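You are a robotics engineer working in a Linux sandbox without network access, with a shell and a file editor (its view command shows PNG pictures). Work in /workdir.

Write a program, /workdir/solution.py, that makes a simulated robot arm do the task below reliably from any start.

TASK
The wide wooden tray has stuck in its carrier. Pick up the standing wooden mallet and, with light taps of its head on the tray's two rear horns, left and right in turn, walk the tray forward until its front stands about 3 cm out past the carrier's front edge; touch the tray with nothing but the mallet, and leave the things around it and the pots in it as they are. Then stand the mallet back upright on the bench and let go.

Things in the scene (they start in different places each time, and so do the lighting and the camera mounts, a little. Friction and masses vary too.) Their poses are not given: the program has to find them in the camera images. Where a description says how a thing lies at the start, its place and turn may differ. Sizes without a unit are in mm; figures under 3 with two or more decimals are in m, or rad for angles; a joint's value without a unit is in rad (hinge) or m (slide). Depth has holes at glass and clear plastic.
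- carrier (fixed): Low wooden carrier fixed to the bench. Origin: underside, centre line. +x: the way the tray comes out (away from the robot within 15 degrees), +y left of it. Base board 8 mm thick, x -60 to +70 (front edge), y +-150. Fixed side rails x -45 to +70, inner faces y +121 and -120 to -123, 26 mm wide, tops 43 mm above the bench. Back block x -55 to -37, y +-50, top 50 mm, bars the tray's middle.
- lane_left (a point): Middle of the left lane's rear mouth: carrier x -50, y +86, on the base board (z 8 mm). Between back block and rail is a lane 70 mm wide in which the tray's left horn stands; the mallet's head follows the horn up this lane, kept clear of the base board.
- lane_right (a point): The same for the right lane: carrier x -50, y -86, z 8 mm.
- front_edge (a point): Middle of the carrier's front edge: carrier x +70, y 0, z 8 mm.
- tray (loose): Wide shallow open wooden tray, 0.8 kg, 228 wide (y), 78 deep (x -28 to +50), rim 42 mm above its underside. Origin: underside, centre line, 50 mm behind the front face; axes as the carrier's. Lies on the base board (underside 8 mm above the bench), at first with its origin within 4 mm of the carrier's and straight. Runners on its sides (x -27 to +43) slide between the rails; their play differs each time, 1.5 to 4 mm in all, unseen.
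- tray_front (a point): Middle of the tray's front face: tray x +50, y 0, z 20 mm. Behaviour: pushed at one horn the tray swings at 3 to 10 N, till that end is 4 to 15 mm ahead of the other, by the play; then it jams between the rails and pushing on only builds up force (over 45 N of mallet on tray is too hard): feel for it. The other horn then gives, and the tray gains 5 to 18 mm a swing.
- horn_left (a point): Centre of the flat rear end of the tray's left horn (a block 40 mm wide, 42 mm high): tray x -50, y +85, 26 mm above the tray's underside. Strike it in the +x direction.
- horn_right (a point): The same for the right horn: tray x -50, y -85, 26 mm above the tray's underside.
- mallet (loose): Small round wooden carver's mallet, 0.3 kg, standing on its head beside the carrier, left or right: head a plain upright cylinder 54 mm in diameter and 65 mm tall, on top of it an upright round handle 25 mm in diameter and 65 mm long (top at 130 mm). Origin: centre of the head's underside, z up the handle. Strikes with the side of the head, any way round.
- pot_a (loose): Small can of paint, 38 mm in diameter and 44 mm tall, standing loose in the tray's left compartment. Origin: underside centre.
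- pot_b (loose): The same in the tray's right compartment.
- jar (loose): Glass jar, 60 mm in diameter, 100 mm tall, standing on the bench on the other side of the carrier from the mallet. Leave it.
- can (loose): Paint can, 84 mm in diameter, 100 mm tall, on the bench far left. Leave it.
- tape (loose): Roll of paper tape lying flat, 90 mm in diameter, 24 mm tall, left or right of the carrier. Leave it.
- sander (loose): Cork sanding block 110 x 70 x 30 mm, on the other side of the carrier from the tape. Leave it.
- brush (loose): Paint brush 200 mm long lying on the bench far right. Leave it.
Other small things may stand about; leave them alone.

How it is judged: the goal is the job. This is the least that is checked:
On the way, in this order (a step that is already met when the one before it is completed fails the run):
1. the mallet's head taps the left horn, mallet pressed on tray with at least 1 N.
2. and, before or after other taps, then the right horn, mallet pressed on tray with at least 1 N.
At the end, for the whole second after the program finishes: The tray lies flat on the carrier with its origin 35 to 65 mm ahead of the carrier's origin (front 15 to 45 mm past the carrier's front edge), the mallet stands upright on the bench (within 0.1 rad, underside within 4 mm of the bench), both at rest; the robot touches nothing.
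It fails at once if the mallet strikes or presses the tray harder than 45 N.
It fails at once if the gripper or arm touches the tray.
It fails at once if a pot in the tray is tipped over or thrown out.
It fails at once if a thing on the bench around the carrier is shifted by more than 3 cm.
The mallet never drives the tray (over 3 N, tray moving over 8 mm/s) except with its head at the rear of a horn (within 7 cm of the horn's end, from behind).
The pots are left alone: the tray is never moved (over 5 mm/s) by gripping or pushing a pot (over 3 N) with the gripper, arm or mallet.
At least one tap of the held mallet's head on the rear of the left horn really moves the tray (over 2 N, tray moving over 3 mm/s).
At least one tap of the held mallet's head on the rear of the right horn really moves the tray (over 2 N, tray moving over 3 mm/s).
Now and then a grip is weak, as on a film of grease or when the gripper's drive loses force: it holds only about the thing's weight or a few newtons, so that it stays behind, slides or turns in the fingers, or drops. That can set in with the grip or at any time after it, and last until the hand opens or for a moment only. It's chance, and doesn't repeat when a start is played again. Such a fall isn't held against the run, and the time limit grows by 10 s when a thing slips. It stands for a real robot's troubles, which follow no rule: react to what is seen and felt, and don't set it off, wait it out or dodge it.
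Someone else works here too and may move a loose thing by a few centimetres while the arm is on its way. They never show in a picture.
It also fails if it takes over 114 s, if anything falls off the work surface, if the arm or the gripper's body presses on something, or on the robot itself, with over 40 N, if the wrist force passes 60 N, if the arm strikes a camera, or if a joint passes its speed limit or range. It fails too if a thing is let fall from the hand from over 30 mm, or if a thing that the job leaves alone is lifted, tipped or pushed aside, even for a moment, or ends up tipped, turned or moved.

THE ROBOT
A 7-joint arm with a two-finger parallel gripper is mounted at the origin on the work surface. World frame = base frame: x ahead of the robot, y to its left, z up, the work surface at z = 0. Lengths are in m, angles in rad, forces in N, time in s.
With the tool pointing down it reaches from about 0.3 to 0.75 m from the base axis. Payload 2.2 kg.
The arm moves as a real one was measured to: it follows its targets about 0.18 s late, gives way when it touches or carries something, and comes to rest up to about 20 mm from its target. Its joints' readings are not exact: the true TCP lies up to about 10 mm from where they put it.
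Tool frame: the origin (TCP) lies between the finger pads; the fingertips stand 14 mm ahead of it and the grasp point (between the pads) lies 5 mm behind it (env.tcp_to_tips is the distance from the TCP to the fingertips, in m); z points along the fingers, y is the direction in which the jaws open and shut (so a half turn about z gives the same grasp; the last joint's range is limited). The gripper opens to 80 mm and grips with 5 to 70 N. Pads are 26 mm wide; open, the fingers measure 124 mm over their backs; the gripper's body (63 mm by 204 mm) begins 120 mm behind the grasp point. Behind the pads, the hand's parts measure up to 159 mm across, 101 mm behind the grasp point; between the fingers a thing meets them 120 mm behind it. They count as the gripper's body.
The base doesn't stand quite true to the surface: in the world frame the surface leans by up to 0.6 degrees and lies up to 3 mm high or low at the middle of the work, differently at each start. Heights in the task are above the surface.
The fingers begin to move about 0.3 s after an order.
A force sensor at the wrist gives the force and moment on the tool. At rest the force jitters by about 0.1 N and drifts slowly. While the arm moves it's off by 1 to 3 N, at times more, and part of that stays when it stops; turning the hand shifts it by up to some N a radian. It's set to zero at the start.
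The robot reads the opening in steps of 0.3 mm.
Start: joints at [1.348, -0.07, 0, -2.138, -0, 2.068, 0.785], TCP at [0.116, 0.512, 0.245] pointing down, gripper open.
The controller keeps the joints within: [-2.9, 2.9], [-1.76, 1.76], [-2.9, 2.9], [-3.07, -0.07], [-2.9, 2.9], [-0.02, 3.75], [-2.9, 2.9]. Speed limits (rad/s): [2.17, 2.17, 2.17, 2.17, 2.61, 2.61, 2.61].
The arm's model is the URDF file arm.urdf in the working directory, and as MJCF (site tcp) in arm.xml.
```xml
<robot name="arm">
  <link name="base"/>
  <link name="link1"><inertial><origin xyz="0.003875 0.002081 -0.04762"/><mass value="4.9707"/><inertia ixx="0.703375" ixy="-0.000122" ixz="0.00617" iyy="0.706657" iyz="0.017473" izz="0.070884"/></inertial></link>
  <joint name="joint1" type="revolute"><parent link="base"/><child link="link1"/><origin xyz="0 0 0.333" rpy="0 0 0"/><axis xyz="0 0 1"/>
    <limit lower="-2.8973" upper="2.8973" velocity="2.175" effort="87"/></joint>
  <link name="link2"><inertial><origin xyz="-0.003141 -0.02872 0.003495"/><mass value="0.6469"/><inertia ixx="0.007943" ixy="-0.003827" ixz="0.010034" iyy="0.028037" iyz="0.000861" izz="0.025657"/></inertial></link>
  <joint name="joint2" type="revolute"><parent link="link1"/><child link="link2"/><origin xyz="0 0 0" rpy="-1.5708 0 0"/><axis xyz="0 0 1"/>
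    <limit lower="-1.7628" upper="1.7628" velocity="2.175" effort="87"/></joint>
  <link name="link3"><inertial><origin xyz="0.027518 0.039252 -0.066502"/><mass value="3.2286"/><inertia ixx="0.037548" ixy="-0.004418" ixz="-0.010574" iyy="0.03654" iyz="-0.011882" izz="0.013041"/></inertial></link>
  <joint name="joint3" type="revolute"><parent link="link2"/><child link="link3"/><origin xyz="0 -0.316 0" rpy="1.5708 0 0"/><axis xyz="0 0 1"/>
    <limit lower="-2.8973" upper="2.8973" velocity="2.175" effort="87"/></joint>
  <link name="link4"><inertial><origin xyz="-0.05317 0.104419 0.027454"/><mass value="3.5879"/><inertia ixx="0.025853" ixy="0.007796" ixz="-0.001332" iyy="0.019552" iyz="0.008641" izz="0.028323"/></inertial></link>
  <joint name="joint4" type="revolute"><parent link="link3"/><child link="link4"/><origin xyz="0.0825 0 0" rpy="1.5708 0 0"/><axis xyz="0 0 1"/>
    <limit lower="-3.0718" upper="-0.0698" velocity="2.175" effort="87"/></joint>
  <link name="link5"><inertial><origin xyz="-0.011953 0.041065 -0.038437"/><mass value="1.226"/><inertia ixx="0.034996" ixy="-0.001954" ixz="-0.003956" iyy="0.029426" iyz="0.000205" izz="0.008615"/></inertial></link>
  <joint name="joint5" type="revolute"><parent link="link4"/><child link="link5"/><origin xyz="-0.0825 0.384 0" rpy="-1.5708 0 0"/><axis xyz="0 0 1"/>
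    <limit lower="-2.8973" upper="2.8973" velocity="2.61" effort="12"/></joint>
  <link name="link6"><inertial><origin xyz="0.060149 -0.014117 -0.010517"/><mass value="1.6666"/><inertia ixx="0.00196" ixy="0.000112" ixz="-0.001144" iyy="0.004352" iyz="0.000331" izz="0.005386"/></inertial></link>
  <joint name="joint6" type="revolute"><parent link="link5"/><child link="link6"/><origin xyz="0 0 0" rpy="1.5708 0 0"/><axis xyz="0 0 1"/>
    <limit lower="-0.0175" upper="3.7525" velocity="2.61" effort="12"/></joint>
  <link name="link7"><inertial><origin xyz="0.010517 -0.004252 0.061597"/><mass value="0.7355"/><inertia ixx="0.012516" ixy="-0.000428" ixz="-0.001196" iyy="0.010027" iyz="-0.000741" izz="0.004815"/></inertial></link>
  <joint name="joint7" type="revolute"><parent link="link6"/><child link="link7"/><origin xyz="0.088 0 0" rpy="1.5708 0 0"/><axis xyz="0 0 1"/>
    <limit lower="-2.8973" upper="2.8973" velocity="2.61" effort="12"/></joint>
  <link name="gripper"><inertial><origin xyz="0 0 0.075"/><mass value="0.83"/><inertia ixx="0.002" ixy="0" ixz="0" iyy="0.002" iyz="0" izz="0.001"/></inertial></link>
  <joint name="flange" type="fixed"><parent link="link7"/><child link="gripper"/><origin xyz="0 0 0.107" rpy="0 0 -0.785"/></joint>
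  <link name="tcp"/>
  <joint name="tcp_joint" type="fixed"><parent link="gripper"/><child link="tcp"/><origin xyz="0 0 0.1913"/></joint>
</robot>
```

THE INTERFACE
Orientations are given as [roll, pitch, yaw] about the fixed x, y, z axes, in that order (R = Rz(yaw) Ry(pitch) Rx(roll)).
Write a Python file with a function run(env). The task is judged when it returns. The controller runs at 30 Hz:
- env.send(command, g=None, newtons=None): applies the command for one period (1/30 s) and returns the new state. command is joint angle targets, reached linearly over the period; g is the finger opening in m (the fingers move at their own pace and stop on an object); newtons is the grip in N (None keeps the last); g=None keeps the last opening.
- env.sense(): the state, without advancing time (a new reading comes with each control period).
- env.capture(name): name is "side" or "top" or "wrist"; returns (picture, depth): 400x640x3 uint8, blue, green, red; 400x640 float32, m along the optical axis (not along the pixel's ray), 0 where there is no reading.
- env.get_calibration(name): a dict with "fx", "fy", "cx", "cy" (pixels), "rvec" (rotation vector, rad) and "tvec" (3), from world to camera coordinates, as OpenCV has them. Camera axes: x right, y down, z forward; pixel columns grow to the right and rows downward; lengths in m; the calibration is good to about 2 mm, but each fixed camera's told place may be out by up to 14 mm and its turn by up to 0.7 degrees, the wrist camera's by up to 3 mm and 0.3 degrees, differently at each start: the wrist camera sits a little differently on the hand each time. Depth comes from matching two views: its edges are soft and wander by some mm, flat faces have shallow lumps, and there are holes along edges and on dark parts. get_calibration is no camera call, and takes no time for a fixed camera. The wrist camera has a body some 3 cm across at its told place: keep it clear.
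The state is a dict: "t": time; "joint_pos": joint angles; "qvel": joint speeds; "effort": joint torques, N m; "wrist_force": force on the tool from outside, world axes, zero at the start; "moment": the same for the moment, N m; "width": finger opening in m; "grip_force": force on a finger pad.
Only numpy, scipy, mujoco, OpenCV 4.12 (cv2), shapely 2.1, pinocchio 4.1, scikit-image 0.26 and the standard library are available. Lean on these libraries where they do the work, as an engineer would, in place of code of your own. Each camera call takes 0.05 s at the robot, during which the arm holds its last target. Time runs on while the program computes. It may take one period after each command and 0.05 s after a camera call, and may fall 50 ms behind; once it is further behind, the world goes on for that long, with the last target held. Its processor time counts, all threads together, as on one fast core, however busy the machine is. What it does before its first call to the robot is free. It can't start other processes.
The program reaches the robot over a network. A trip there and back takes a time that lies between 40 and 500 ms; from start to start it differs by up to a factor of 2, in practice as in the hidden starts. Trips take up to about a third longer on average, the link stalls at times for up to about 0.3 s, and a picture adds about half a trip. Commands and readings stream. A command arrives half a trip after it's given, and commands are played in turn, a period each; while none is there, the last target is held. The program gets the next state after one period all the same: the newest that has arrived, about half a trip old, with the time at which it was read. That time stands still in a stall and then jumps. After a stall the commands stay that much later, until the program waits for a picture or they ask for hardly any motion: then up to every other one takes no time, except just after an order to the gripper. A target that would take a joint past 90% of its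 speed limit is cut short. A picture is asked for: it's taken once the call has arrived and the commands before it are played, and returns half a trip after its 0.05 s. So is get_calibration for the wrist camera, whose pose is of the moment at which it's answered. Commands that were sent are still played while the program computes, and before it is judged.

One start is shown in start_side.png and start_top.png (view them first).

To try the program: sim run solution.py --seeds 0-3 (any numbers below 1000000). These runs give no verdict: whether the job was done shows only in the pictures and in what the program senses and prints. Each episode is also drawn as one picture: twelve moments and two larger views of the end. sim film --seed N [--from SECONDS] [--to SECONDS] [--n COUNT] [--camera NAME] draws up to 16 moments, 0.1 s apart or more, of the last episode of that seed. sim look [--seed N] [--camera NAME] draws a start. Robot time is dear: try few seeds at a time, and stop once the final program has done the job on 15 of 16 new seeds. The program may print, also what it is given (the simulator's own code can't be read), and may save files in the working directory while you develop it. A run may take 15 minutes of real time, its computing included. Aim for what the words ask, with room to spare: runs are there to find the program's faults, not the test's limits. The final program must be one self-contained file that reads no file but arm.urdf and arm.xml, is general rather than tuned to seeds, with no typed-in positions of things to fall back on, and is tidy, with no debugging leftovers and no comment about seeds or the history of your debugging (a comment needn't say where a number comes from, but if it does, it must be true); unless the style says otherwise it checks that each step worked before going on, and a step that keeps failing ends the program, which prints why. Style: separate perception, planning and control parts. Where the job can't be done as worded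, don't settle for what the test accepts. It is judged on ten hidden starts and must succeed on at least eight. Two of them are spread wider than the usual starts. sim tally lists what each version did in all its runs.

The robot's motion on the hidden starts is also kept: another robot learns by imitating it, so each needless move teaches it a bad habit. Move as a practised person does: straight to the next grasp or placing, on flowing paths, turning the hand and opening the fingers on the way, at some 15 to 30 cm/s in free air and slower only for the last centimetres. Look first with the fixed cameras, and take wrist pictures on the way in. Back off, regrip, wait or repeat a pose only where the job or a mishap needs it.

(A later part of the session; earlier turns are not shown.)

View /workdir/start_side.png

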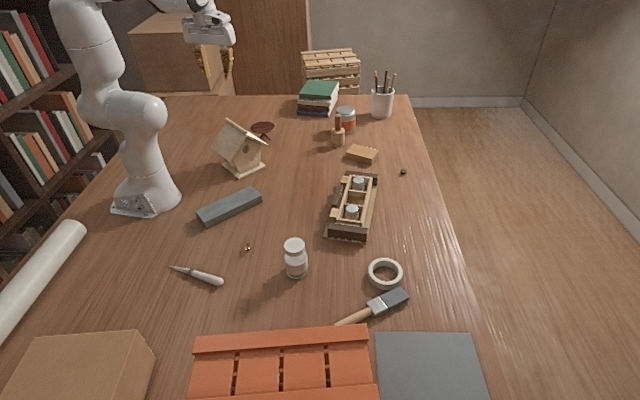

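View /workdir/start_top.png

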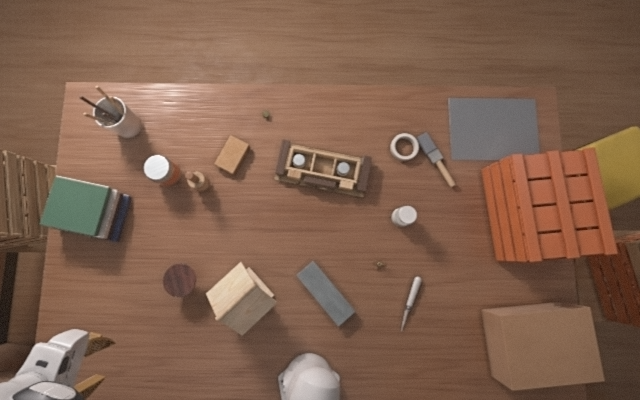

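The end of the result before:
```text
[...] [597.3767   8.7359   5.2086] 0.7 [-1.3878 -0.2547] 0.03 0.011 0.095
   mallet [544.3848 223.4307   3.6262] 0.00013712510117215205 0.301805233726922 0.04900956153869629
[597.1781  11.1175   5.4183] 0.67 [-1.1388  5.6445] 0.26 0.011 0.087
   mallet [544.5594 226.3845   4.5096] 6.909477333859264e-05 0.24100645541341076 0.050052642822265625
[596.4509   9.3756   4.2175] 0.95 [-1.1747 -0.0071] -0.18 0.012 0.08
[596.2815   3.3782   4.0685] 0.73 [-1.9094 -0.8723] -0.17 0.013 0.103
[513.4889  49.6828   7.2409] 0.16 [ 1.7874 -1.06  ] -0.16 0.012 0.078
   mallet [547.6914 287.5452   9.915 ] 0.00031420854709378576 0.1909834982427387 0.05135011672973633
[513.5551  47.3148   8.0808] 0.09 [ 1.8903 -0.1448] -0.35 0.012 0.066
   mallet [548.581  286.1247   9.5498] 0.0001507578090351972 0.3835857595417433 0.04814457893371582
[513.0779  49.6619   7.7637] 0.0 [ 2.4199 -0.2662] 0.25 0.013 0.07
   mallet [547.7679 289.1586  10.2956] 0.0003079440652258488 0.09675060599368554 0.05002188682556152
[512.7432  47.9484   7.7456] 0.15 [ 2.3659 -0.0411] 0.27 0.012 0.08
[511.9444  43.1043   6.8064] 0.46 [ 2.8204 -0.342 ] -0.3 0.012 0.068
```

```bash
cd /workdir; python - <<'E'
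s=open('solution.py').read()
s=s.replace("flat_pose(*p[3:])","flat_pose(p[3], 0, p[4])").replace("np.array([0, 0, 0, tray_x, 0, 0.0])","np.array([0, 0, 0, tray_x, 0.0])").replace("np.eye(6)[axis]","np.eye(5)[axis]")
open('solution.py','w').write(s)
E
OMP_NUM_THREADS=1 python dev/t1.py | grep -v mallet | tail -10
cat > dev/logtail.py <<'E'

_run = run
def run(env):
    import pickle, time, traceback
    log = []
    class Proxy:
        tcp_to_tips = env.tcp_to_tips
        def send(s, c, **k):
            r = env.send(c, **k); log.append(('send', np.array(c), k, r, _A[0].last_q.copy())); return r
        def sense(s):
            r = env.sense(); log.append(('sense', r)); return r
        def capture(s, n):
            r = env.capture(n); log.append(('cap', n, r)); return r
        def get_calibration(s, n):
            r = env.get_calibration(n); log.append(('cal', n, r)); return r
    _A = []; init = Arm.__init__
    def i2(self, e): _A.append(self); init(self, e)
    Arm.__init__ = i2
    name = 'data/log_%d.pkl' % (time.time() * 1000); print(name)
    try: _run(Proxy())
    except Exception: print(traceback.format_exc())
    finally: pickle.dump(log, open(name, 'wb'))
E
cat solution.py dev/logtail.py > dev/r.py; sim run dev/r.py --seeds 0
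sed 's/^JAW_YAW = 0.0/JAW_YAW = np.pi\/2/' solution.py | cat - dev/logtail.py > dev/r90.py;  sim run dev/r90.py --seeds 1
```

```text
[597.7528  11.1819   6.0837] 0.82 [-1.3451  0.    ] -0.32 0.01 0.075
[597.3762   8.4912   5.2105] 0.8 [-1.3086  0.    ] -0.1 0.009 0.069
[595.7096  16.2341   5.3947] 0.68 [-0.8112  0.    ] 0.26 0.009 0.072
[596.4198   9.3606   4.2177] 0.98 [-1.1407  0.    ] -0.21 0.009 0.058
[596.4319   2.6065   4.0775] 0.62 [-1.8815  0.    ] -0.05 0.009 0.075
[513.2927  48.9262   7.2321] 0.24 [1.7701 0.    ] -0.25 0.009 0.053
[513.5392  47.231    8.0803] 0.1 [1.8866 0.    ] -0.36 0.009 0.051
[513.0413  49.4395   7.7616] 0.03 [2.4008 0.    ] 0.22 0.009 0.054
[512.7229  47.9279   7.7453] 0.16 [2.4138 0.    ] 0.24 0.01 0.068
[512.0716  42.7882   6.8077] 0.3 [2.6234 0.    ] -0.13 0.011 0.046
seed 0: ran (31.71 s, 0.68 s of it while the program computed)
  peaks (forces smoothed over 0.04 s; joint_speed as a share of its limit): {'wrist_N': 11.16, 'joint_speed': 0.44}
  printed:
    data/log_1799219932127.pkl
    shift [-0.008 -0.004] mallet [0.002  0.0009 0.0004] 0.004591030894093793
    grasp err [-1.4 -2.7 -1.6] 0.053404 0.0 [ 2.28697152 -3.3645257   0.14755556]
    mallet in hand [1.3 1.5 1.7] [ 0.1 -0.3 -0. ] z 0.0273 0.022119999999999997
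    [ 2.35968246 -3.50283418 -2.61284842]
    mallet in hand [1.5 1.1 1.7] [ 0.  -0.4  0. ] z 0.0211 0.022119999999999997
    carrier [-0.9  1.6] 1.29 tray [2.7 0. ] horns -47.1 -47.4
       10.46 aim -45.4 horn -83.8 y 81.1 z 19.4 pitch 0.2 F 0.0 [ 2.4 -3.9 -2.9] 0.022119999999999997
       10.56 aim -40.4 horn -83.8 y 81.1 z 19.4 pitch 0.2 F -0.0 [ 2.3 -3.8 -2.9] 0.022119999999999997
       10.66 aim -35.4 horn -83.8 y 81.1 z 19.4 pitch 0.2 F 0.0 [ 2.3 -3.8 -2.9] 0.022119999999999997
       10.75 aim -30.4 horn -83.3 y 81.9 z 20.0 pitch 0.1 F 0.3 [ 1.7 -4.  -2.7] 0.022119999999999997
       10.85 aim -25.4 horn -79.3 y 82.1 z 20.7 pitch 0.3 F 1.5 [ 0.5 -3.9 -2.9] 0.022119999999999997
       10.95 aim -20.4 horn -66.5 y 82.2 z 20.9 pitch 0.5 F 1.1 [ 1.9 -4.2 -3.2] 0.022119999999999997
       11.05 aim -15.4 horn -52.6 y 83.1 z 20.8 pitch 0.3 F -1.0 [ 4.2 -4.1 -2.9] 0.022119999999999997
       11.16 aim -10.4 horn -46.1 y 83.4 z 20.4 pitch 0.3 F -1.6 [ 3.1 -3.8 -3.2] 0.022119999999999997
       11.25 aim -10.1 horn -46.1 y 83.4 z 20.5 pitch 0.3 F 1.0 [ 1.2 -3.3 -3.5] 0.022119999999999997
       11.34 aim -10.1 horn -46.1 y 83.3 z 20.5 pitch 0.3 F 1.3 [ 1.  -3.1 -3.3] 0.022119999999999997
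       11.46 aim -9.7 horn -45.7 y 83.1 z 20.7 pitch 0.2 F 2.0 [ 0.5 -3.  -3.6] 0.022119999999999997
       11.56 aim -7.4 horn -43.4 y 83.2 z 21.5 pitch -0.1 F 2.0 [ 0.4 -2.8 -3.7] 0.022119999999999997
       11.64 aim -4.3 horn -40.3 y 83.1 z 22.5 pitch -0.4 F 2.3 [-0.4 -2.6 -3.1] 0.022119999999999997
       11.76 aim -3.0 horn -39.0 y 82.9 z 22.7 pitch -0.4 F 4.5 [-2.7 -1.5 -3. ] 0.022119999999999997
       11.86 aim -2.4 horn -38.4 y 83.0 z 22.8 pitch -0.4 F 6.4 [-4.  -0.9 -3.5] 0.022119999999999997
       11.95 aim -2.1 horn -38.1 y 83.0 z 22.8 pitch -0.4 F 7.6 [-4.8 -0.9 -3.2] 0.022119999999999997
       12.06 aim -2.1 horn -38.1 y 83.0 z 22.8 pitch -0.4 F 7.5 [-4.6 -0.9 -3.4] 0.022119999999999997
       12.13 aim -2.0 horn -38.0 y 83.0 z 22.8 pitch -0.4 F 8.1 [-5.8 -0.5 -2.4] 0.022119999999999997
       12.25 aim -0.9 horn -36.9 y 82.8 z 22.9 pitch -0.2 F 9.9 [-7.2  0.4 -1.7] 0.022119999999999997
       12.35 aim 0.9 horn -35.1 y 82.8 z 22.9 pitch -0.1 F 10.6 [-7.3  0.6 -1.5] 0.022119999999999997
       12.45 aim 3.0 horn -33.0 y 82.7 z 22.9 pitch -0.1 F 9.4 [-5.8  0.  -2.7] 0.022119999999999997
       12.55 aim 3.5 horn -32.5 y 82.7 z 22.9 pitch -0.1 F 8.0 [-4.9 -0.1 -3.4] 0.022119999999999997
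       12.66 aim 3.5 horn -32.5 y 82.7 z 22.9 pitch -0.1 F 7.8 [-4.7 -0.1 -3.4] 0.022119999999999997
       12.75 aim 3.5 horn -32.5 y 82.7 z 22.9 pitch -0.1 F 7.7 [-4.7 -0.1 -3.5] 0.022119999999999997
       12.84 aim 3.6 horn -32.4 y 82.7 z 22.9 pitch -0.1 F 7.9 [-5.1 -0.1 -3.3] 0.022119999999999997
       12.95 aim 4.3 horn -31.7 y 82.8 z 22.9 pitch -0.2 F 9.2 [-7.  -0.2 -1.7] 0.022119999999999997
       13.06 aim 5.5 horn -30.5 y 82.7 z 23.0 pitch -0.1 F 10.7 [-7.7 -0.  -0.9] 0.022119999999999997
       13.15 aim 7.4 horn -28.6 y 82.7 z 22.9 pitch -0.1 F 10.3 [-6.8  0.  -1.6] 0.022119999999999997
       13.25 aim 8.1 horn -27.9 y 82.6 z 22.9 pitch -0.1 F 8.6 [-5.  -0.3 -3.3] 0.022119999999999997
       13.36 aim 8.2 horn -27.8 y 82.6 z 22.9 pitch -0.1 F 7.7 [-4.8 -0.3 -3.7] 0.022119999999999997
       13.46 aim 8.2 horn -27.8 y 82.6 z 22.9 pitch -0.1 F 7.7 [-4.7 -0.3 -3.7] 0.022119999999999997
       13.54 aim 8.2 horn -27.8 y 82.6 z 22.9 pitch -0.1 F 7.8 [-4.9 -0.2 -3.7] 0.022119999999999997
       13.64 aim 8.7 horn -27.3 y 82.7 z 22.9 pitch -0.1 F 8.8 [-6.6 -0.2 -2.5] 0.022119999999999997
       13.75 aim 10.0 horn -26.0 y 82.7 z 22.9 pitch -0.1 F 10.7 [-8.1 -0.1 -1. ] 0.022119999999999997
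       13.86 aim 11.0 horn -25.0 y 82.7 z 23.0 pitch -0.1 F 11.1 [-8.  -0.  -0.9] 0.022119999999999997
       13.95 aim 11.7 horn -24.3 y 82.7 z 22.9 pitch -0.1 F 10.4 [-7.2 -0.1 -1.7] 0.022119999999999997
       14.05 aim 11.7 horn -24.3 y 82.7 z 22.9 pitch -0.1 F 9.3 [-6.3 -0.1 -2.7] 0.022119999999999997
       14.16 aim 11.8 horn -24.2 y 82.7 z 22.9 pitch -0.1 F 9.2 [-6.2 -0.2 -2.7] 0.022119999999999997
       14.26 aim 11.8 horn -24.3 y 82.7 z 22.9 pitch -0.1 F 9.1 [-6.3 -0.1 -2.7] 0.022119999999999997
       14.35 aim 12.0 horn -24.0 y 82.7 z 22.9 pitch -0.1 F 10.0 [-7.5  0.2 -1.6] 0.022119999999999997
       14.45 aim 12.9 horn -23.1 y 82.7 z 22.9 pitch -0.1 F 11.2 [-8.3  0.  -0.7] 0.022119999999999997
       14.53 aim 13.9 horn -22.1 y 82.8 z 22.9 pitch -0.1 F 11.1 [-8.2 -0.1 -0.6] 0.022119999999999997
       14.66 aim 14.3 horn -21.7 y 82.7 z 22.9 pitch -0.1 F 10.5 [-7.2 -0.2 -1.9] 0.022119999999999997
       14.76 aim 14.3 horn -21.7 y 82.7 z 22.9 pitch -0.1 F 9.7 [-6.8 -0.4 -2.6] 0.022119999999999997
       14.85 aim 14.3 horn -21.7 y 82.7 z 22.9 pitch -0.1 F 9.6 [-6.8 -0.5 -2.6] 0.022119999999999997
       14.95 aim 14.3 horn -21.7 y 82.7 z 22.9 pitch -0.1 F 9.6 [-6.8 -0.4 -2.6] 0.022119999999999997
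       15.05 aim 14.3 horn -21.7 y 82.8 z 22.9 pitch -0.1 F 9.9 [-7.4 -0.3 -2. ] 0.022119999999999997
       15.15 aim 14.9 horn -21.1 y 82.8 z 22.9 pitch -0.1 F 11.1 [-8.6 -0.2 -0.9] 0.022119999999999997
       15.24 aim 16.1 horn -19.9 y 82.8 z 22.9 pitch -0.1 F 11.3 [-8.  -0.  -1.2] 0.022119999999999997
       15.36 aim 16.6 horn -19.4 y 82.7 z 22.9 pitch -0.1 F 9.5 [-5.8 -0.2 -3.1] 0.022119999999999997
    mallet in hand [ 1.8 -0.9  1.7] [-1.  -0.6  0. ] z 0.0228 0.022119999999999997
    carrier [-0.2  0.3] 0.45 tray [29.4  0. ] horns -15.6 -25.4
       18.35 aim -23.7 horn -68.8 y -14.2 z 21.2 pitch -0.1 F 0.0 [ 2.7 -3.8 -2.6] 0.022119999999999997
       18.45 aim -18.7 horn -69.6 y -37.6 z 21.1 pitch -0.0 F 0.1 [ 2.1 -3.2 -2.2] 0.022119999999999997
       18.55 aim -13.7 horn -69.9 y -58.3 z 21.1 pitch -0.0 F 0.9 [ 1.3 -4.1 -3. ] 0.022119999999999997
       18.65 aim -8.7 horn -67.4 y -73.2 z 21.1 pitch 0.0 F 1.9 [ 0.3 -3.5 -2.9] 0.022119999999999997
       18.75 aim -3.7 horn -59.9 y -83.8 z 20.9 pitch 0.3 F 2.1 [ 0.8 -3.7 -3. ] 0.022119999999999997
       18.85 aim 1.3 horn -43.8 y -89.0 z 20.9 pitch 0.5 F 0.8 [ 1.9 -3.8 -2.7] 0.022119999999999997
       18.93 aim 6.3 horn -29.6 y -89.2 z 20.8 pitch 0.4 F -0.4 [ 3.6 -3.8 -3.3] 0.022119999999999997
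       19.06 aim 11.1 horn -24.9 y -88.6 z 20.4 pitch 0.4 F -1.0 [ 2.8 -3.6 -3.2] 0.022119999999999997
       19.14 aim 11.1 horn -24.9 y -88.6 z 20.5 pitch 0.4 F 1.0 [ 1.3 -3.4 -3.1] 0.022119999999999997
       19.23 aim 11.1 horn -24.9 y -88.6 z 20.5 pitch 0.4 F 1.2 [ 1.2 -3.2 -3.1] 0.022119999999999997
       19.35 aim 11.5 horn -24.5 y -88.5 z 20.7 pitch 0.3 F 1.9 [ 0.5 -3.3 -3.3] 0.022119999999999997
       19.45 aim 13.6 horn -22.4 y -88.0 z 21.7 pitch -0.1 F 2.2 [ 0.2 -3.3 -3.7] 0.022119999999999997
       19.55 aim 17.3 horn -18.7 y -87.2 z 23.7 pitch -0.6 F 2.0 [ 0.6 -3.3 -3.4] 0.022119999999999997
       19.66 aim 21.6 horn -14.4 y -86.6 z 26.3 pitch -1.1 F 1.8 [ 0.6 -3.  -3.6] 0.022119999999999997
       19.75 aim 26.0 horn -9.9 y -86.5 z 28.8 pitch -1.5 F 2.4 [-0.2 -2.9 -3.3] 0.022119999999999997
       19.83 aim 27.5 horn -8.5 y -86.5 z 29.1 pitch -1.5 F 3.9 [-1.9 -2.6 -2.5] 0.022119999999999997
       19.94 aim 27.5 horn -8.5 y -86.5 z 29.1 pitch -1.5 F 4.7 [-2.  -2.4 -2.4] 0.022119999999999997
       20.06 aim 27.7 horn -8.3 y -86.6 z 28.6 pitch -1.5 F 5.2 [-3.1 -2.4 -1.7] 0.022119999999999997
       20.14 aim 28.3 horn -7.7 y -86.9 z 27.3 pitch -1.2 F 6.9 [-4.5 -2.  -1.3] 0.022119999999999997
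       20.25 aim 29.0 horn -7.0 y -87.5 z 25.5 pitch -0.7 F 7.8 [-5.4 -1.8 -1.1] 0.022119999999999997
       20.34 aim 30.5 horn -5.5 y -87.9 z 24.6 pitch -0.4 F 8.7 [-6.  -1.6 -1.1] 0.022119999999999997
       20.45 aim 33.5 horn -2.5 y -88.1 z 24.2 pitch -0.3 F 8.7 [-5.6 -1.9 -1.3] 0.022119999999999997
       20.56 aim 35.5 horn -0.5 y -88.1 z 24.2 pitch -0.3 F 7.1 [-3.9 -2.6 -3. ] 0.022119999999999997
       20.65 aim 35.6 horn -0.4 y -88.1 z 24.2 pitch -0.3 F 6.2 [-3.6 -2.7 -3.5] 0.022119999999999997
       20.75 aim 35.6 horn -0.4 y -88.1 z 24.2 pitch -0.3 F 6.2 [-3.6 -2.7 -3.5] 0.022119999999999997
       20.84 aim 35.6 horn -0.4 y -88.1 z 24.2 pitch -0.3 F 6.4 [-4.  -2.7 -3. ] 0.022119999999999997
       20.96 aim 36.1 horn 0.1 y -88.1 z 24.2 pitch -0.3 F 7.5 [-5.4 -2.6 -1.9] 0.022119999999999997
       21.05 aim 37.3 horn 1.3 y -88.2 z 24.1 pitch -0.3 F 9.1 [-6.8 -2.1 -0.6] 0.022119999999999997
       21.15 aim 38.4 horn 2.4 y -88.3 z 23.9 pitch -0.1 F 9.9 [-7.2 -1.7 -0.5] 0.022119999999999997
       21.26 aim 39.7 horn 3.7 y -88.3 z 23.8 pitch -0.0 F 9.6 [-6.9 -2.1 -0.6] 0.022119999999999997
       21.34 aim 39.8 horn 3.8 y -88.3 z 23.8 pitch -0.0 F 9.0 [-6.6 -2.2 -1.4] 0.022119999999999997
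       21.45 aim 39.8 horn 3.8 y -88.3 z 23.8 pitch -0.0 F 9.3 [-6.6 -2.2 -1.3] 0.022119999999999997
       21.55 aim 39.8 horn 3.8 y -88.3 z 23.8 pitch -0.0 F 9.2 [-6.6 -2.1 -1.2] 0.022119999999999997
       21.65 aim 39.8 horn 3.8 y -88.3 z 23.8 pitch -0.0 F 9.5 [-7.2 -2.  -0.8] 0.022119999999999997
       21.75 aim 40.2 horn 4.2 y -88.3 z 23.6 pitch -0.0 F 10.5 [-8.1 -1.5 -0.1] 0.022119999999999997
       21.84 aim 40.2 horn 4.2 y -88.3 z 23.3 pitch 0.1 F 11.0 [-8.3 -1.2  0. ] 0.022119999999999997
       21.95 aim 40.3 horn 4.3 y -88.3 z 23.1 pitch 0.1 F 11.2 [-8.6 -1.5 -0. ] 0.022119999999999997
       22.05 aim 40.3 horn 4.3 y -88.3 z 23.1 pitch 0.1 F 11.2 [-8.4 -1.6 -0.5] 0.022119999999999997
       22.15 aim 40.3 horn 4.3 y -88.3 z 23.1 pitch 0.1 F 11.0 [-8.4 -1.7 -0.8] 0.022119999999999997
       22.26 aim 40.3 horn 4.3 y -88.3 z 23.1 pitch 0.1 F 11.0 [-8.3 -1.6 -0.8] 0.022119999999999997
       22.34 aim 40.3 horn 4.3 y -88.3 z 23.1 pitch 0.1 F 10.9 [-8.2 -1.6 -0.8] 0.022119999999999997
       22.45 aim 40.3 horn 4.3 y -88.3 z 23.1 pitch 0.1 F 10.8 [-8.1 -1.7 -0.8] 0.022119999999999997
       22.56 aim 40.3 horn 4.3 y -88.3 z 23.1 pitch 0.1 F 10.9 [-8.2 -1.6 -0.7] 0.022119999999999997
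       22.64 aim 40.3 horn 4.3 y -88.4 z 23.1 pitch 0.1 F 10.9 [-8.2 -1.7 -0.8] 0.022119999999999997
       22.75 aim 40.3 horn 4.3 y -88.3 z 23.1 pitch 0.1 F 11.0 [-8.3 -1.7 -0.7] 0.022119999999999997
       22.86 aim 40.3 horn 4.3 y -88.3 z 23.1 pitch 0.1 F 10.9 [-8.1 -1.5 -0.9] 0.022119999999999997
       22.96 aim 40.3 horn 4.3 y -88.3 z 23.1 pitch 0.1 F 10.8 [-8.2 -1.5 -0.8] 0.022119999999999997
       23.05 aim 40.3 horn 4.3 y -88.3 z 23.1 pitch 0.1 F 11.0 [-8.3 -1.5 -0.7] 0.022119999999999997
       23.15 aim 40.3 horn 4.3 y -88.3 z 23.1 pitch 0.1 F 10.9 [-8.3 -1.6 -0.7] 0.022119999999999997
       23.25 aim 40.3 horn 4.3 y -88.3 z 23.1 pitch 0.1 F 11.0 [-8.3 -1.6 -0.8] 0.022119999999999997
    mallet in hand [  6.  -12.5   2.4] [-6.8 -2.7 -0. ] z 0.0235 0.022119999999999997
    carrier [ 0.  -2.5] -0.89 tray [49.3  0. ] horns -6.8 5.7
seed 0 drawn, picture: /workdir/pics/film_9_0.png
1 run
seed 1: ran (51.39 s, 1.11 s of it while the program computed)
  peaks (forces smoothed over 0.04 s; joint_speed as a share of its limit): {'wrist_N': 11.31, 'joint_speed': 0.4}
  printed:
    data/log_1799219975136.pkl
    shift [ 0.008 -0.028] mallet [-0.0029 -0.0005  0.0001] 0.0013516199839543786
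    grasp err [-2.6  0.3 -1.4] 0.032548 0.5699538253247738 [1.24250194 0.7597034  0.11727686]
    mallet in hand [-3.9  0.8  0.9] [-0. -0.  0.] z 0.0273 0.022119999999999997
    [ 0.7650519   0.89833154 -3.36006245]
    mallet in hand [-4.   0.8  0.9] [-0.  0.  0.] z 0.0216 0.022119999999999997
    carrier [-2.2  0.7] 1.04 tray [-1.9  0. ] horns -51.4 -52.3
       9.20 aim -49.7 horn -82.8 y 87.2 z 20.6 pitch 0.3 F 0.0 [ 0.3  0.9 -3.1] 0.022119999999999997
       9.30 aim -44.7 horn -82.8 y 87.2 z 20.6 pitch 0.3 F -0.1 [ 0.2  1.  -3. ] 0.022119999999999997
       9.40 aim -39.7 horn -80.1 y 86.8 z 20.3 pitch 0.5 F 0.8 [-0.8  0.6 -3.1] 0.022119999999999997
       9.50 aim -34.7 horn -71.5 y 86.5 z 20.1 pitch 0.8 F 1.3 [-0.7  0.7 -3.6] 0.022119999999999997
       9.60 aim -29.7 horn -57.4 y 86.8 z 20.3 pitch 0.5 F -0.4 [ 1.5  1.4 -3.2] 0.022119999999999997
       9.70 aim -24.7 horn -50.7 y 86.8 z 20.9 pitch 0.4 F -2.2 [ 2.   1.3 -3.1] 0.022119999999999997
       9.80 aim -19.7 horn -50.4 y 86.7 z 21.0 pitch 0.4 F -0.9 [ 0.7  0.8 -2.8] 0.022119999999999997
       9.90 aim -14.7 horn -49.5 y 86.6 z 21.4 pitch 0.1 F -0.2 [ 0.4  0.7 -3.1] 0.022119999999999997
       10.00 aim -11.0 horn -47.0 y 86.4 z 22.1 pitch -0.2 F 0.3 [-0.3  0.7 -3.6] 0.022119999999999997
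       10.10 aim -10.4 horn -46.4 y 86.3 z 22.7 pitch -0.3 F 1.3 [-1.1  0.6 -3.9] 0.022119999999999997
       10.20 aim -7.6 horn -43.6 y 86.0 z 24.7 pitch -0.6 F 1.6 [-1.2  0.7 -3.3] 0.022119999999999997
       10.30 aim -3.3 horn -39.3 y 85.8 z 26.6 pitch -0.9 F 1.4 [-2.   0.3 -2.4] 0.022119999999999997
       10.40 aim -2.1 horn -38.1 y 85.9 z 25.7 pitch -0.7 F 5.3 [-6.4 -0.6 -1. ] 0.022119999999999997
       10.49 aim -2.0 horn -38.0 y 86.0 z 24.9 pitch -0.5 F 7.6 [-7.3 -0.7 -0.6] 0.022119999999999997
       10.60 aim -1.9 horn -37.9 y 86.0 z 24.4 pitch -0.4 F 8.0 [-7.7 -0.8 -0.7] 0.022119999999999997
       10.70 aim -1.6 horn -37.6 y 86.1 z 24.3 pitch 0.1 F 9.0 [-8.9 -1.4 -0.2] 0.022119999999999997
       10.79 aim -1.3 horn -37.3 y 86.2 z 24.1 pitch 0.5 F 10.6 [-10.1  -1.6   0.4] 0.022119999999999997
       10.90 aim -1.2 horn -37.2 y 86.2 z 24.1 pitch 0.5 F 10.8 [-10.2  -1.5   0.3] 0.022119999999999997
       11.00 aim -1.2 horn -37.2 y 86.2 z 24.1 pitch 0.5 F 10.8 [-10.3  -1.6   0.1] 0.022119999999999997
       11.09 aim -1.2 horn -37.2 y 86.2 z 24.1 pitch 0.5 F 10.8 [-10.2  -1.6   0. ] 0.022119999999999997
       11.20 aim -1.2 horn -37.2 y 86.2 z 24.1 pitch 0.5 F 10.8 [-10.1  -1.6   0.1] 0.022119999999999997
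       11.28 aim -1.2 horn -37.2 y 86.2 z 24.1 pitch 0.5 F 10.8 [-10.2  -1.6   0. ] 0.022119999999999997
       11.40 aim -1.2 horn -37.2 y 86.2 z 24.1 pitch 0.5 F 10.7 [-10.1  -1.6   0.1] 0.022119999999999997
       11.50 aim -1.2 horn -37.2 y 86.2 z 24.1 pitch 0.5 F 10.8 [-10.2  -1.5   0.1] 0.022119999999999997
       11.60 aim -1.2 horn -37.2 y 86.2 z 24.1 pitch 0.5 F 10.8 [-10.2  -1.5  -0. ] 0.022119999999999997
< truncated lines 162-250 >
       25.07 aim 3.0 horn -33.0 y 86.3 z 24.6 pitch -0.7 F 2.9 [-1.   0.2 -3.9] 0.022119999999999997
       25.18 aim 7.3 horn -28.7 y 85.9 z 27.0 pitch -1.1 F 2.5 [-0.7  0.6 -3.1] 0.022119999999999997
       25.27 aim 11.8 horn -23.3 y 85.5 z 28.5 pitch -1.4 F 3.2 [-1.6  0.7 -2.9] 0.022119999999999997
       25.38 aim 16.8 horn -17.8 y 85.6 z 28.0 pitch -1.3 F 4.5 [-3.5  0.3 -1.7] 0.022119999999999997
       25.48 aim 18.2 horn -18.0 y 85.6 z 26.5 pitch -1.2 F 6.9 [-5.  -0.1 -1.4] 0.022119999999999997
       25.57 aim 18.4 horn -17.6 y 85.6 z 25.5 pitch -0.8 F 7.4 [-6.2 -0.5 -1.3] 0.022119999999999997
       25.68 aim 18.7 horn -17.3 y 85.7 z 24.7 pitch -0.3 F 9.1 [-7.6 -1.  -0.6] 0.022119999999999997
       25.77 aim 19.1 horn -16.9 y 85.9 z 24.0 pitch 0.4 F 10.6 [-9.1 -1.5 -0.1] 0.022119999999999997
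       25.88 aim 19.3 horn -16.7 y 85.9 z 23.9 pitch 0.6 F 11.8 [-10.   -1.   -0.1] 0.022119999999999997
       25.98 aim 19.3 horn -16.7 y 85.9 z 23.9 pitch 0.6 F 11.8 [-9.9 -0.9 -0.9] 0.022119999999999997
       26.07 aim 19.3 horn -16.7 y 85.9 z 23.9 pitch 0.6 F 11.9 [-10.  -1.  -1.] 0.022119999999999997
       26.18 aim 19.3 horn -16.7 y 85.8 z 23.9 pitch 0.6 F 12.0 [-10.   -1.1  -1. ] 0.022119999999999997
       26.27 aim 19.3 horn -16.7 y 85.8 z 23.9 pitch 0.6 F 11.8 [-9.8 -1.  -0.9] 0.022119999999999997
       26.38 aim 19.3 horn -16.7 y 85.9 z 23.9 pitch 0.6 F 11.8 [-9.9 -1.  -0.9] 0.022119999999999997
       26.48 aim 19.3 horn -16.7 y 85.9 z 23.9 pitch 0.6 F 11.8 [-9.8 -1.  -0.9] 0.022119999999999997
       26.57 aim 19.3 horn -16.7 y 85.8 z 23.9 pitch 0.6 F 11.9 [-10.   -0.9  -0.9] 0.022119999999999997
       26.68 aim 19.3 horn -16.7 y 85.8 z 23.9 pitch 0.6 F 12.0 [-10.   -1.1  -0.9] 0.022119999999999997
       26.77 aim 19.3 horn -16.7 y 85.9 z 23.9 pitch 0.6 F 12.0 [-10.   -1.2  -0.9] 0.022119999999999997
       26.87 aim 19.3 horn -16.7 y 85.8 z 23.9 pitch 0.6 F 11.9 [-10.   -1.1  -0.9] 0.022119999999999997
       26.97 aim 19.3 horn -16.7 y 85.9 z 23.9 pitch 0.6 F 12.0 [-10.   -1.1  -0.9] 0.022119999999999997
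       27.07 aim 19.3 horn -16.7 y 85.8 z 23.9 pitch 0.6 F 12.0 [-10.   -1.   -0.9] 0.022119999999999997
       27.18 aim 19.3 horn -16.7 y 85.8 z 23.9 pitch 0.6 F 11.9 [-9.9 -1.  -1. ] 0.022119999999999997
       27.27 aim 19.3 horn -16.7 y 85.9 z 23.9 pitch 0.6 F 11.9 [-9.8 -1.2 -1. ] 0.022119999999999997
       27.38 aim 19.3 horn -16.7 y 85.8 z 23.9 pitch 0.6 F 11.7 [-9.8 -1.  -1. ] 0.022119999999999997
       27.48 aim 19.3 horn -16.7 y 85.8 z 23.9 pitch 0.6 F 11.9 [-10.   -1.   -0.9] 0.022119999999999997
       27.57 aim 19.3 horn -16.7 y 85.9 z 23.9 pitch 0.6 F 11.8 [-9.8 -1.  -0.9] 0.022119999999999997
       27.68 aim 19.3 horn -16.7 y 85.9 z 23.9 pitch 0.6 F 11.8 [-9.9 -1.1 -1. ] 0.022119999999999997
       27.77 aim 19.3 horn -16.7 y 85.8 z 23.9 pitch 0.6 F 11.9 [-9.9 -1.1 -0.9] 0.022119999999999997
       27.88 aim 19.3 horn -16.7 y 85.9 z 23.9 pitch 0.6 F 11.9 [-10.  -1.  -1.] 0.022119999999999997
       27.98 aim 19.3 horn -16.7 y 85.9 z 23.9 pitch 0.6 F 11.9 [-10.  -1.  -1.] 0.022119999999999997
       28.07 aim 19.3 horn -16.7 y 85.9 z 23.9 pitch 0.6 F 11.9 [-9.9 -1.1 -0.9] 0.022119999999999997
       28.18 aim 19.3 horn -16.7 y 85.8 z 23.9 pitch 0.6 F 11.9 [-9.8 -1.3 -0.9] 0.022119999999999997
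       28.27 aim 19.3 horn -16.7 y 85.9 z 23.9 pitch 0.6 F 11.8 [-9.8 -1.1 -0.9] 0.022119999999999997
       28.38 aim 19.3 horn -16.7 y 85.9 z 23.9 pitch 0.6 F 11.8 [-9.9 -1.1 -1. ] 0.022119999999999997
       28.47 aim 19.3 horn -16.7 y 85.8 z 23.9 pitch 0.6 F 11.9 [-9.9 -1.1 -1.1] 0.022119999999999997
       28.57 aim 19.3 horn -16.7 y 85.9 z 23.9 pitch 0.6 F 12.0 [-9.9 -1.2 -0.9] 0.022119999999999997
       28.68 aim 19.3 horn -16.7 y 85.9 z 23.9 pitch 0.6 F 11.9 [-9.8 -1.2 -0.9] 0.022119999999999997
       28.77 aim 19.3 horn -16.7 y 85.9 z 23.9 pitch 0.6 F 11.9 [-9.9 -1.2 -1. ] 0.022119999999999997
       28.87 aim 19.3 horn -16.7 y 85.9 z 23.9 pitch 0.6 F 11.9 [-9.8 -1.2 -0.9] 0.022119999999999997
       28.97 aim 19.3 horn -16.7 y 85.9 z 23.9 pitch 0.6 F 11.9 [-9.8 -1.2 -0.9] 0.022119999999999997
    mallet in hand [2.7 2.5 1. ] [ 0.9 -3.2  0. ] z 0.0195 0.022119999999999997
    carrier [1.5 3.4] 0.22 tray [22.6  0. ] horns -23.3 -31.3
       31.65 aim -29.7 horn -69.7 y -53.8 z 19.8 pitch 0.6 F 0.0 [ 1.2  0.3 -4. ] 0.022119999999999997
       31.75 aim -24.7 horn -68.2 y -69.9 z 19.7 pitch 0.8 F 1.3 [-0.2 -1.  -3.2] 0.022119999999999997
       31.85 aim -19.7 horn -61.6 y -80.5 z 19.6 pitch 0.9 F 2.1 [-0.5 -0.6 -2.6] 0.022119999999999997
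       31.95 aim -14.7 horn -49.1 y -86.1 z 19.7 pitch 0.8 F 1.3 [ 0.5  0.  -2.9] 0.022119999999999997
       32.05 aim -9.7 horn -35.8 y -86.9 z 19.9 pitch 0.5 F 0.1 [ 1.4  0.3 -3.5] 0.022119999999999997
       32.15 aim -4.7 horn -30.1 y -85.8 z 20.4 pitch 0.3 F -0.7 [ 1.5  1.2 -3.7] 0.022119999999999997
       32.25 aim 0.3 horn -29.9 y -85.8 z 20.4 pitch 0.3 F 0.4 [ 0.4  0.8 -3.2] 0.022119999999999997
       32.35 aim 5.3 horn -29.6 y -86.1 z 20.6 pitch 0.2 F 1.0 [ 0.1  0.7 -3.1] 0.022119999999999997
       32.45 aim 7.2 horn -28.8 y -86.1 z 20.7 pitch 0.2 F 1.9 [-1.1  0.5 -3.1] 0.022119999999999997
       32.55 aim 7.5 horn -28.5 y -86.0 z 21.2 pitch 0.1 F 3.1 [-2.1  0.  -3.8] 0.022119999999999997
       32.65 aim 10.7 horn -24.8 y -86.2 z 23.2 pitch -0.2 F 3.3 [-1.5 -0.1 -4.1] 0.022119999999999997
       32.75 aim 15.7 horn -19.4 y -85.9 z 25.6 pitch -0.7 F 2.2 [-0.9 -0.1 -3.3] 0.022119999999999997
       32.85 aim 20.6 horn -15.4 y -85.6 z 27.4 pitch -1.0 F 2.5 [-1.2  0.2 -2.8] 0.022119999999999997
       32.95 aim 24.5 horn -11.5 y -85.6 z 27.9 pitch -1.1 F 2.7 [-2.2 -0.2 -2. ] 0.022119999999999997
       33.05 aim 24.7 horn -11.3 y -85.4 z 27.2 pitch -1.0 F 5.7 [-5.  -0.9 -0.9] 0.022119999999999997
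       33.15 aim 25.3 horn -10.7 y -84.6 z 25.6 pitch -0.4 F 8.3 [-7.3 -1.9 -0.6] 0.022119999999999997
       33.25 aim 25.7 horn -10.3 y -84.1 z 24.3 pitch 0.1 F 9.8 [-8.4 -2.3  0.1] 0.022119999999999997
       33.35 aim 25.9 horn -10.1 y -84.1 z 23.9 pitch 0.4 F 10.7 [-9.4 -2.6  0.3] 0.022119999999999997
       33.45 aim 26.0 horn -10.0 y -84.1 z 24.0 pitch 0.5 F 11.6 [-10.   -2.6  -0.3] 0.022119999999999997
       33.55 aim 26.0 horn -10.0 y -84.1 z 23.9 pitch 0.5 F 11.5 [-9.8 -2.5 -0.5] 0.022119999999999997
       33.65 aim 26.0 horn -10.0 y -84.1 z 23.9 pitch 0.5 F 11.5 [-9.9 -2.5 -0.4] 0.022119999999999997
       33.75 aim 26.0 horn -10.0 y -84.1 z 23.9 pitch 0.5 F 11.6 [-9.9 -2.6 -0.5] 0.022119999999999997
       33.84 aim 26.0 horn -10.0 y -84.1 z 23.9 pitch 0.5 F 11.5 [-10.   -2.5  -0.6] 0.022119999999999997
       33.95 aim 26.0 horn -10.0 y -84.1 z 23.9 pitch 0.5 F 11.7 [-10.1  -2.6  -0.5] 0.022119999999999997
       34.05 aim 26.0 horn -10.0 y -84.1 z 23.9 pitch 0.5 F 11.7 [-10.   -2.5  -0.5] 0.022119999999999997
       34.15 aim 26.0 horn -10.0 y -84.1 z 23.9 pitch 0.5 F 11.7 [-10.1  -2.5  -0.5] 0.022119999999999997
       34.24 aim 26.0 horn -10.0 y -84.1 z 23.9 pitch 0.5 F 11.6 [-10.   -2.6  -0.5] 0.022119999999999997
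       34.35 aim 26.0 horn -10.0 y -84.1 z 23.9 pitch 0.5 F 11.7 [-9.9 -2.6 -0.5] 0.022119999999999997
       34.45 aim 26.0 horn -10.0 y -84.1 z 23.9 pitch 0.5 F 11.6 [-9.9 -2.6 -0.5] 0.022119999999999997
       34.55 aim 26.0 horn -10.0 y -84.1 z 23.9 pitch 0.5 F 11.6 [-10.   -2.5  -0.5] 0.022119999999999997
       34.65 aim 26.0 horn -10.0 y -84.1 z 23.9 pitch 0.5 F 11.6 [-10.   -2.6  -0.4] 0.022119999999999997
       34.75 aim 26.0 horn -10.0 y -84.1 z 23.9 pitch 0.5 F 11.6 [-10.   -2.5  -0.5] 0.022119999999999997
       34.85 aim 26.0 horn -10.0 y -84.1 z 24.0 pitch 0.5 F 11.6 [-10.   -2.6  -0.5] 0.022119999999999997
       34.95 aim 26.0 horn -10.0 y -84.1 z 23.9 pitch 0.5 F 11.7 [-10.   -2.6  -0.4] 0.022119999999999997
       35.05 aim 26.0 horn -10.0 y -84.1 z 23.9 pitch 0.5 F 11.6 [-9.9 -2.6 -0.6] 0.022119999999999997
       35.15 aim 26.0 horn -10.0 y -84.1 z 23.9 pitch 0.5 F 11.6 [-10.   -2.6  -0.6] 0.022119999999999997
       35.25 aim 26.0 horn -10.0 y -84.1 z 23.9 pitch 0.5 F 11.7 [-10.   -2.6  -0.5] 0.022119999999999997
       35.35 aim 26.0 horn -10.0 y -84.1 z 23.9 pitch 0.5 F 11.7 [-10.   -2.6  -0.5] 0.022119999999999997
       35.44 aim 26.0 horn -10.0 y -84.1 z 23.9 pitch 0.5 F 11.6 [-9.9 -2.6 -0.4] 0.022119999999999997
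       35.55 aim 26.0 horn -10.0 y -84.1 z 23.9 pitch 0.5 F 11.7 [-10.   -2.6  -0.5] 0.022119999999999997
       35.65 aim 26.0 horn -10.0 y -84.1 z 23.9 pitch 0.5 F 11.7 [-10.1  -2.6  -0.5] 0.022119999999999997
       35.75 aim 26.0 horn -10.0 y -84.1 z 23.9 pitch 0.5 F 11.8 [-10.1  -2.6  -0.4] 0.022119999999999997
       35.85 aim 26.0 horn -10.0 y -84.1 z 23.9 pitch 0.5 F 11.7 [-10.   -2.5  -0.5] 0.022119999999999997
       35.95 aim 26.0 horn -10.0 y -84.1 z 23.9 pitch 0.5 F 11.6 [-10.   -2.5  -0.5] 0.022119999999999997
       36.05 aim 26.0 horn -10.0 y -84.1 z 23.9 pitch 0.5 F 11.8 [-10.1  -2.5  -0.4] 0.022119999999999997
       36.15 aim 26.0 horn -10.0 y -84.1 z 23.9 pitch 0.5 F 11.7 [-10.   -2.6  -0.4] 0.022119999999999997
       36.25 aim 26.0 horn -10.0 y -84.1 z 24.0 pitch 0.5 F 11.7 [-10.1  -2.5  -0.4] 0.022119999999999997
       36.35 aim 26.0 horn -10.0 y -84.1 z 23.9 pitch 0.5 F 11.7 [-10.1  -2.6  -0.5] 0.022119999999999997
       36.44 aim 26.0 horn -10.0 y -84.1 z 23.9 pitch 0.5 F 11.7 [-10.1  -2.5  -0.4] 0.022119999999999997
       36.54 aim 26.0 horn -10.0 y -84.1 z 23.9 pitch 0.5 F 11.8 [-10.2  -2.5  -0.4] 0.022119999999999997
    mallet in hand [1.2 1.9 1. ] [ 0.5 -2.5 -0. ] z 0.0221 0.022119999999999997
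    carrier [-1.5 -3.3] -0.81 tray [31.8  0. ] horns -23.0 -13.3
       39.33 aim -21.3 horn -69.7 y 61.1 z 19.9 pitch 0.2 F 0.0 [-1.1  2.7 -3. ] 0.022119999999999997
       39.43 aim -16.3 horn -66.1 y 75.3 z 20.0 pitch 0.6 F 1.2 [-1.4  2.5 -3.4] 0.022119999999999997
       39.53 aim -11.3 horn -57.3 y 84.0 z 20.1 pitch 0.9 F 0.8 [-0.7  2.1 -3.2] 0.022119999999999997
       39.62 aim -6.3 horn -40.8 y 87.3 z 20.1 pitch 0.8 F -0.3 [ 0.6  1.5 -3.1] 0.022119999999999997
       39.73 aim -1.3 horn -26.9 y 87.0 z 20.1 pitch 0.4 F -1.9 [ 2.   1.5 -3.2] 0.022119999999999997
       39.83 aim 3.7 horn -21.4 y 86.8 z 20.5 pitch 0.3 F -2.4 [ 1.7  1.3 -3.1] 0.022119999999999997
       39.92 aim 8.7 horn -21.3 y 86.8 z 20.5 pitch 0.3 F -0.8 [ 0.3  0.8 -3.1] 0.022119999999999997
       40.03 aim 13.7 horn -20.9 y 86.7 z 20.9 pitch 0.1 F -0.3 [ 0.4  0.5 -3.5] 0.022119999999999997
       40.13 aim 17.9 horn -18.1 y 86.5 z 21.8 pitch -0.3 F -0.3 [-0.   0.5 -3.5] 0.022119999999999997
       40.23 aim 19.1 horn -16.9 y 86.4 z 22.6 pitch -0.4 F 1.0 [-1.6  1.2 -3.4] 0.022119999999999997
       40.33 aim 22.7 horn -13.3 y 86.1 z 24.1 pitch -0.7 F 1.2 [-1.   1.2 -3.4] 0.022119999999999997
       40.42 aim 27.2 horn -8.8 y 85.8 z 26.2 pitch -1.1 F 0.5 [-0.6  0.5 -3.3] 0.022119999999999997
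       40.52 aim 31.1 horn -4.9 y 85.6 z 27.7 pitch -1.3 F 1.2 [-1.6  0.7 -3.4] 0.022119999999999997
       40.62 aim 35.4 horn 1.1 y 85.5 z 28.1 pitch -1.5 F 2.2 [-3.1  0.4 -2.2] 0.022119999999999997
       40.73 aim 37.5 horn 1.5 y 85.6 z 26.4 pitch -1.2 F 4.9 [-5.3 -0.4 -1.4] 0.022119999999999997
       40.83 aim 37.8 horn 1.8 y 85.6 z 25.2 pitch -0.8 F 5.8 [-6.1 -0.3 -1.2] 0.022119999999999997
       40.93 aim 38.1 horn 2.1 y 85.6 z 24.5 pitch -0.3 F 6.9 [-7.5 -0.5 -0.5] 0.022119999999999997
       41.03 aim 38.5 horn 2.5 y 85.6 z 24.3 pitch 0.2 F 8.4 [-8.8 -1.   0.2] 0.022119999999999997
       41.13 aim 38.8 horn 2.8 y 85.6 z 24.2 pitch 0.5 F 9.5 [-9.7 -1.   0.4] 0.022119999999999997
       41.23 aim 38.8 horn 2.8 y 85.6 z 24.2 pitch 0.5 F 9.9 [-9.8 -1.1 -0.3] 0.022119999999999997
       41.33 aim 38.8 horn 2.8 y 85.6 z 24.2 pitch 0.5 F 9.9 [-10.   -1.1  -0.4] 0.022119999999999997
       41.43 aim 38.8 horn 2.8 y 85.6 z 24.2 pitch 0.5 F 10.0 [-10.   -1.1  -0.5] 0.022119999999999997
       41.53 aim 38.8 horn 2.8 y 85.6 z 24.2 pitch 0.5 F 10.0 [-10.   -1.1  -0.4] 0.022119999999999997
       41.63 aim 38.8 horn 2.8 y 85.6 z 24.2 pitch 0.5 F 10.0 [-9.9 -1.1 -0.4] 0.022119999999999997
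       41.73 aim 38.8 horn 2.8 y 85.6 z 24.2 pitch 0.5 F 9.9 [-9.9 -1.1 -0.4] 0.022119999999999997
       41.83 aim 38.8 horn 2.8 y 85.6 z 24.2 pitch 0.5 F 10.1 [-10.   -1.2  -0.4] 0.022119999999999997
       41.93 aim 38.8 horn 2.8 y 85.6 z 24.2 pitch 0.5 F 10.1 [-10.   -1.1  -0.4] 0.022119999999999997
       42.02 aim 38.8 horn 2.8 y 85.6 z 24.2 pitch 0.5 F 10.1 [-10.   -1.1  -0.3] 0.022119999999999997
       42.13 aim 38.8 horn 2.8 y 85.6 z 24.2 pitch 0.5 F 10.0 [-10.   -1.1  -0.4] 0.022119999999999997
       42.23 aim 38.8 horn 2.8 y 85.6 z 24.2 pitch 0.5 F 10.1 [-10.   -1.1  -0.4] 0.022119999999999997
       42.33 aim 38.8 horn 2.8 y 85.6 z 24.2 pitch 0.5 F 10.0 [-10.   -1.   -0.4] 0.022119999999999997
       42.43 aim 38.8 horn 2.8 y 85.6 z 24.2 pitch 0.5 F 10.1 [-10.   -1.1  -0.4] 0.022119999999999997
       42.53 aim 38.8 horn 2.8 y 85.6 z 24.2 pitch 0.5 F 10.0 [-9.9 -1.1 -0.5] 0.022119999999999997
       42.63 aim 38.8 horn 2.8 y 85.6 z 24.2 pitch 0.5 F 10.1 [-10.   -1.3  -0.4] 0.022119999999999997
       42.73 aim 38.8 horn 2.8 y 85.6 z 24.2 pitch 0.5 F 10.1 [-10.   -1.1  -0.3] 0.022119999999999997
       42.83 aim 38.8 horn 2.8 y 85.6 z 24.2 pitch 0.5 F 10.1 [-10.1  -1.1  -0.4] 0.022119999999999997
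       42.93 aim 38.8 horn 2.8 y 85.6 z 24.2 pitch 0.5 F 10.1 [-10.1  -1.1  -0.6] 0.022119999999999997
       43.03 aim 38.8 horn 2.8 y 85.6 z 24.2 pitch 0.5 F 10.0 [-9.9 -1.2 -0.6] 0.022119999999999997
       43.12 aim 38.8 horn 2.8 y 85.6 z 24.2 pitch 0.5 F 10.0 [-10.   -1.2  -0.5] 0.022119999999999997
       43.23 aim 38.8 horn 2.8 y 85.6 z 24.2 pitch 0.5 F 10.1 [-10.   -1.1  -0.4] 0.022119999999999997
       43.33 aim 38.8 horn 2.8 y 85.6 z 24.2 pitch 0.5 F 10.0 [-10.   -1.   -0.4] 0.022119999999999997
       43.43 aim 38.8 horn 2.8 y 85.6 z 24.2 pitch 0.5 F 10.0 [-10.1  -1.1  -0.4] 0.022119999999999997
       43.53 aim 38.8 horn 2.8 y 85.6 z 24.2 pitch 0.5 F 10.2 [-10.1  -1.1  -0.4] 0.022119999999999997
       43.63 aim 38.8 horn 2.8 y 85.6 z 24.2 pitch 0.5 F 10.2 [-10.1  -1.2  -0.4] 0.022119999999999997
       43.73 aim 38.8 horn 2.8 y 85.6 z 24.2 pitch 0.5 F 10.1 [-10.   -1.1  -0.4] 0.022119999999999997
       43.83 aim 38.8 horn 2.8 y 85.6 z 24.2 pitch 0.5 F 10.1 [-10.   -1.1  -0.5] 0.022119999999999997
       43.92 aim 38.8 horn 2.8 y 85.6 z 24.2 pitch 0.5 F 10.1 [-10.   -1.2  -0.4] 0.022119999999999997
       44.03 aim 38.8 horn 2.8 y 85.6 z 24.2 pitch 0.5 F 10.1 [-10.1  -1.2  -0.4] 0.022119999999999997
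       44.13 aim 38.8 horn 2.8 y 85.6 z 24.2 pitch 0.5 F 10.2 [-10.1  -1.2  -0.5] 0.022119999999999997
       44.23 aim 38.8 horn 2.8 y 85.6 z 24.2 pitch 0.5 F 10.0 [-10.   -1.1  -0.5] 0.022119999999999997
    mallet in hand [3.1 2.5 1. ] [ 0.9 -3.3 -0. ] z 0.0194 0.022119999999999997
    carrier [0.9 3.1] 0.63 tray [42.9  0. ] horns -2.6 -11.4
seed 1 drawn, picture: /workdir/pics/film_10_1.png
1 run
```

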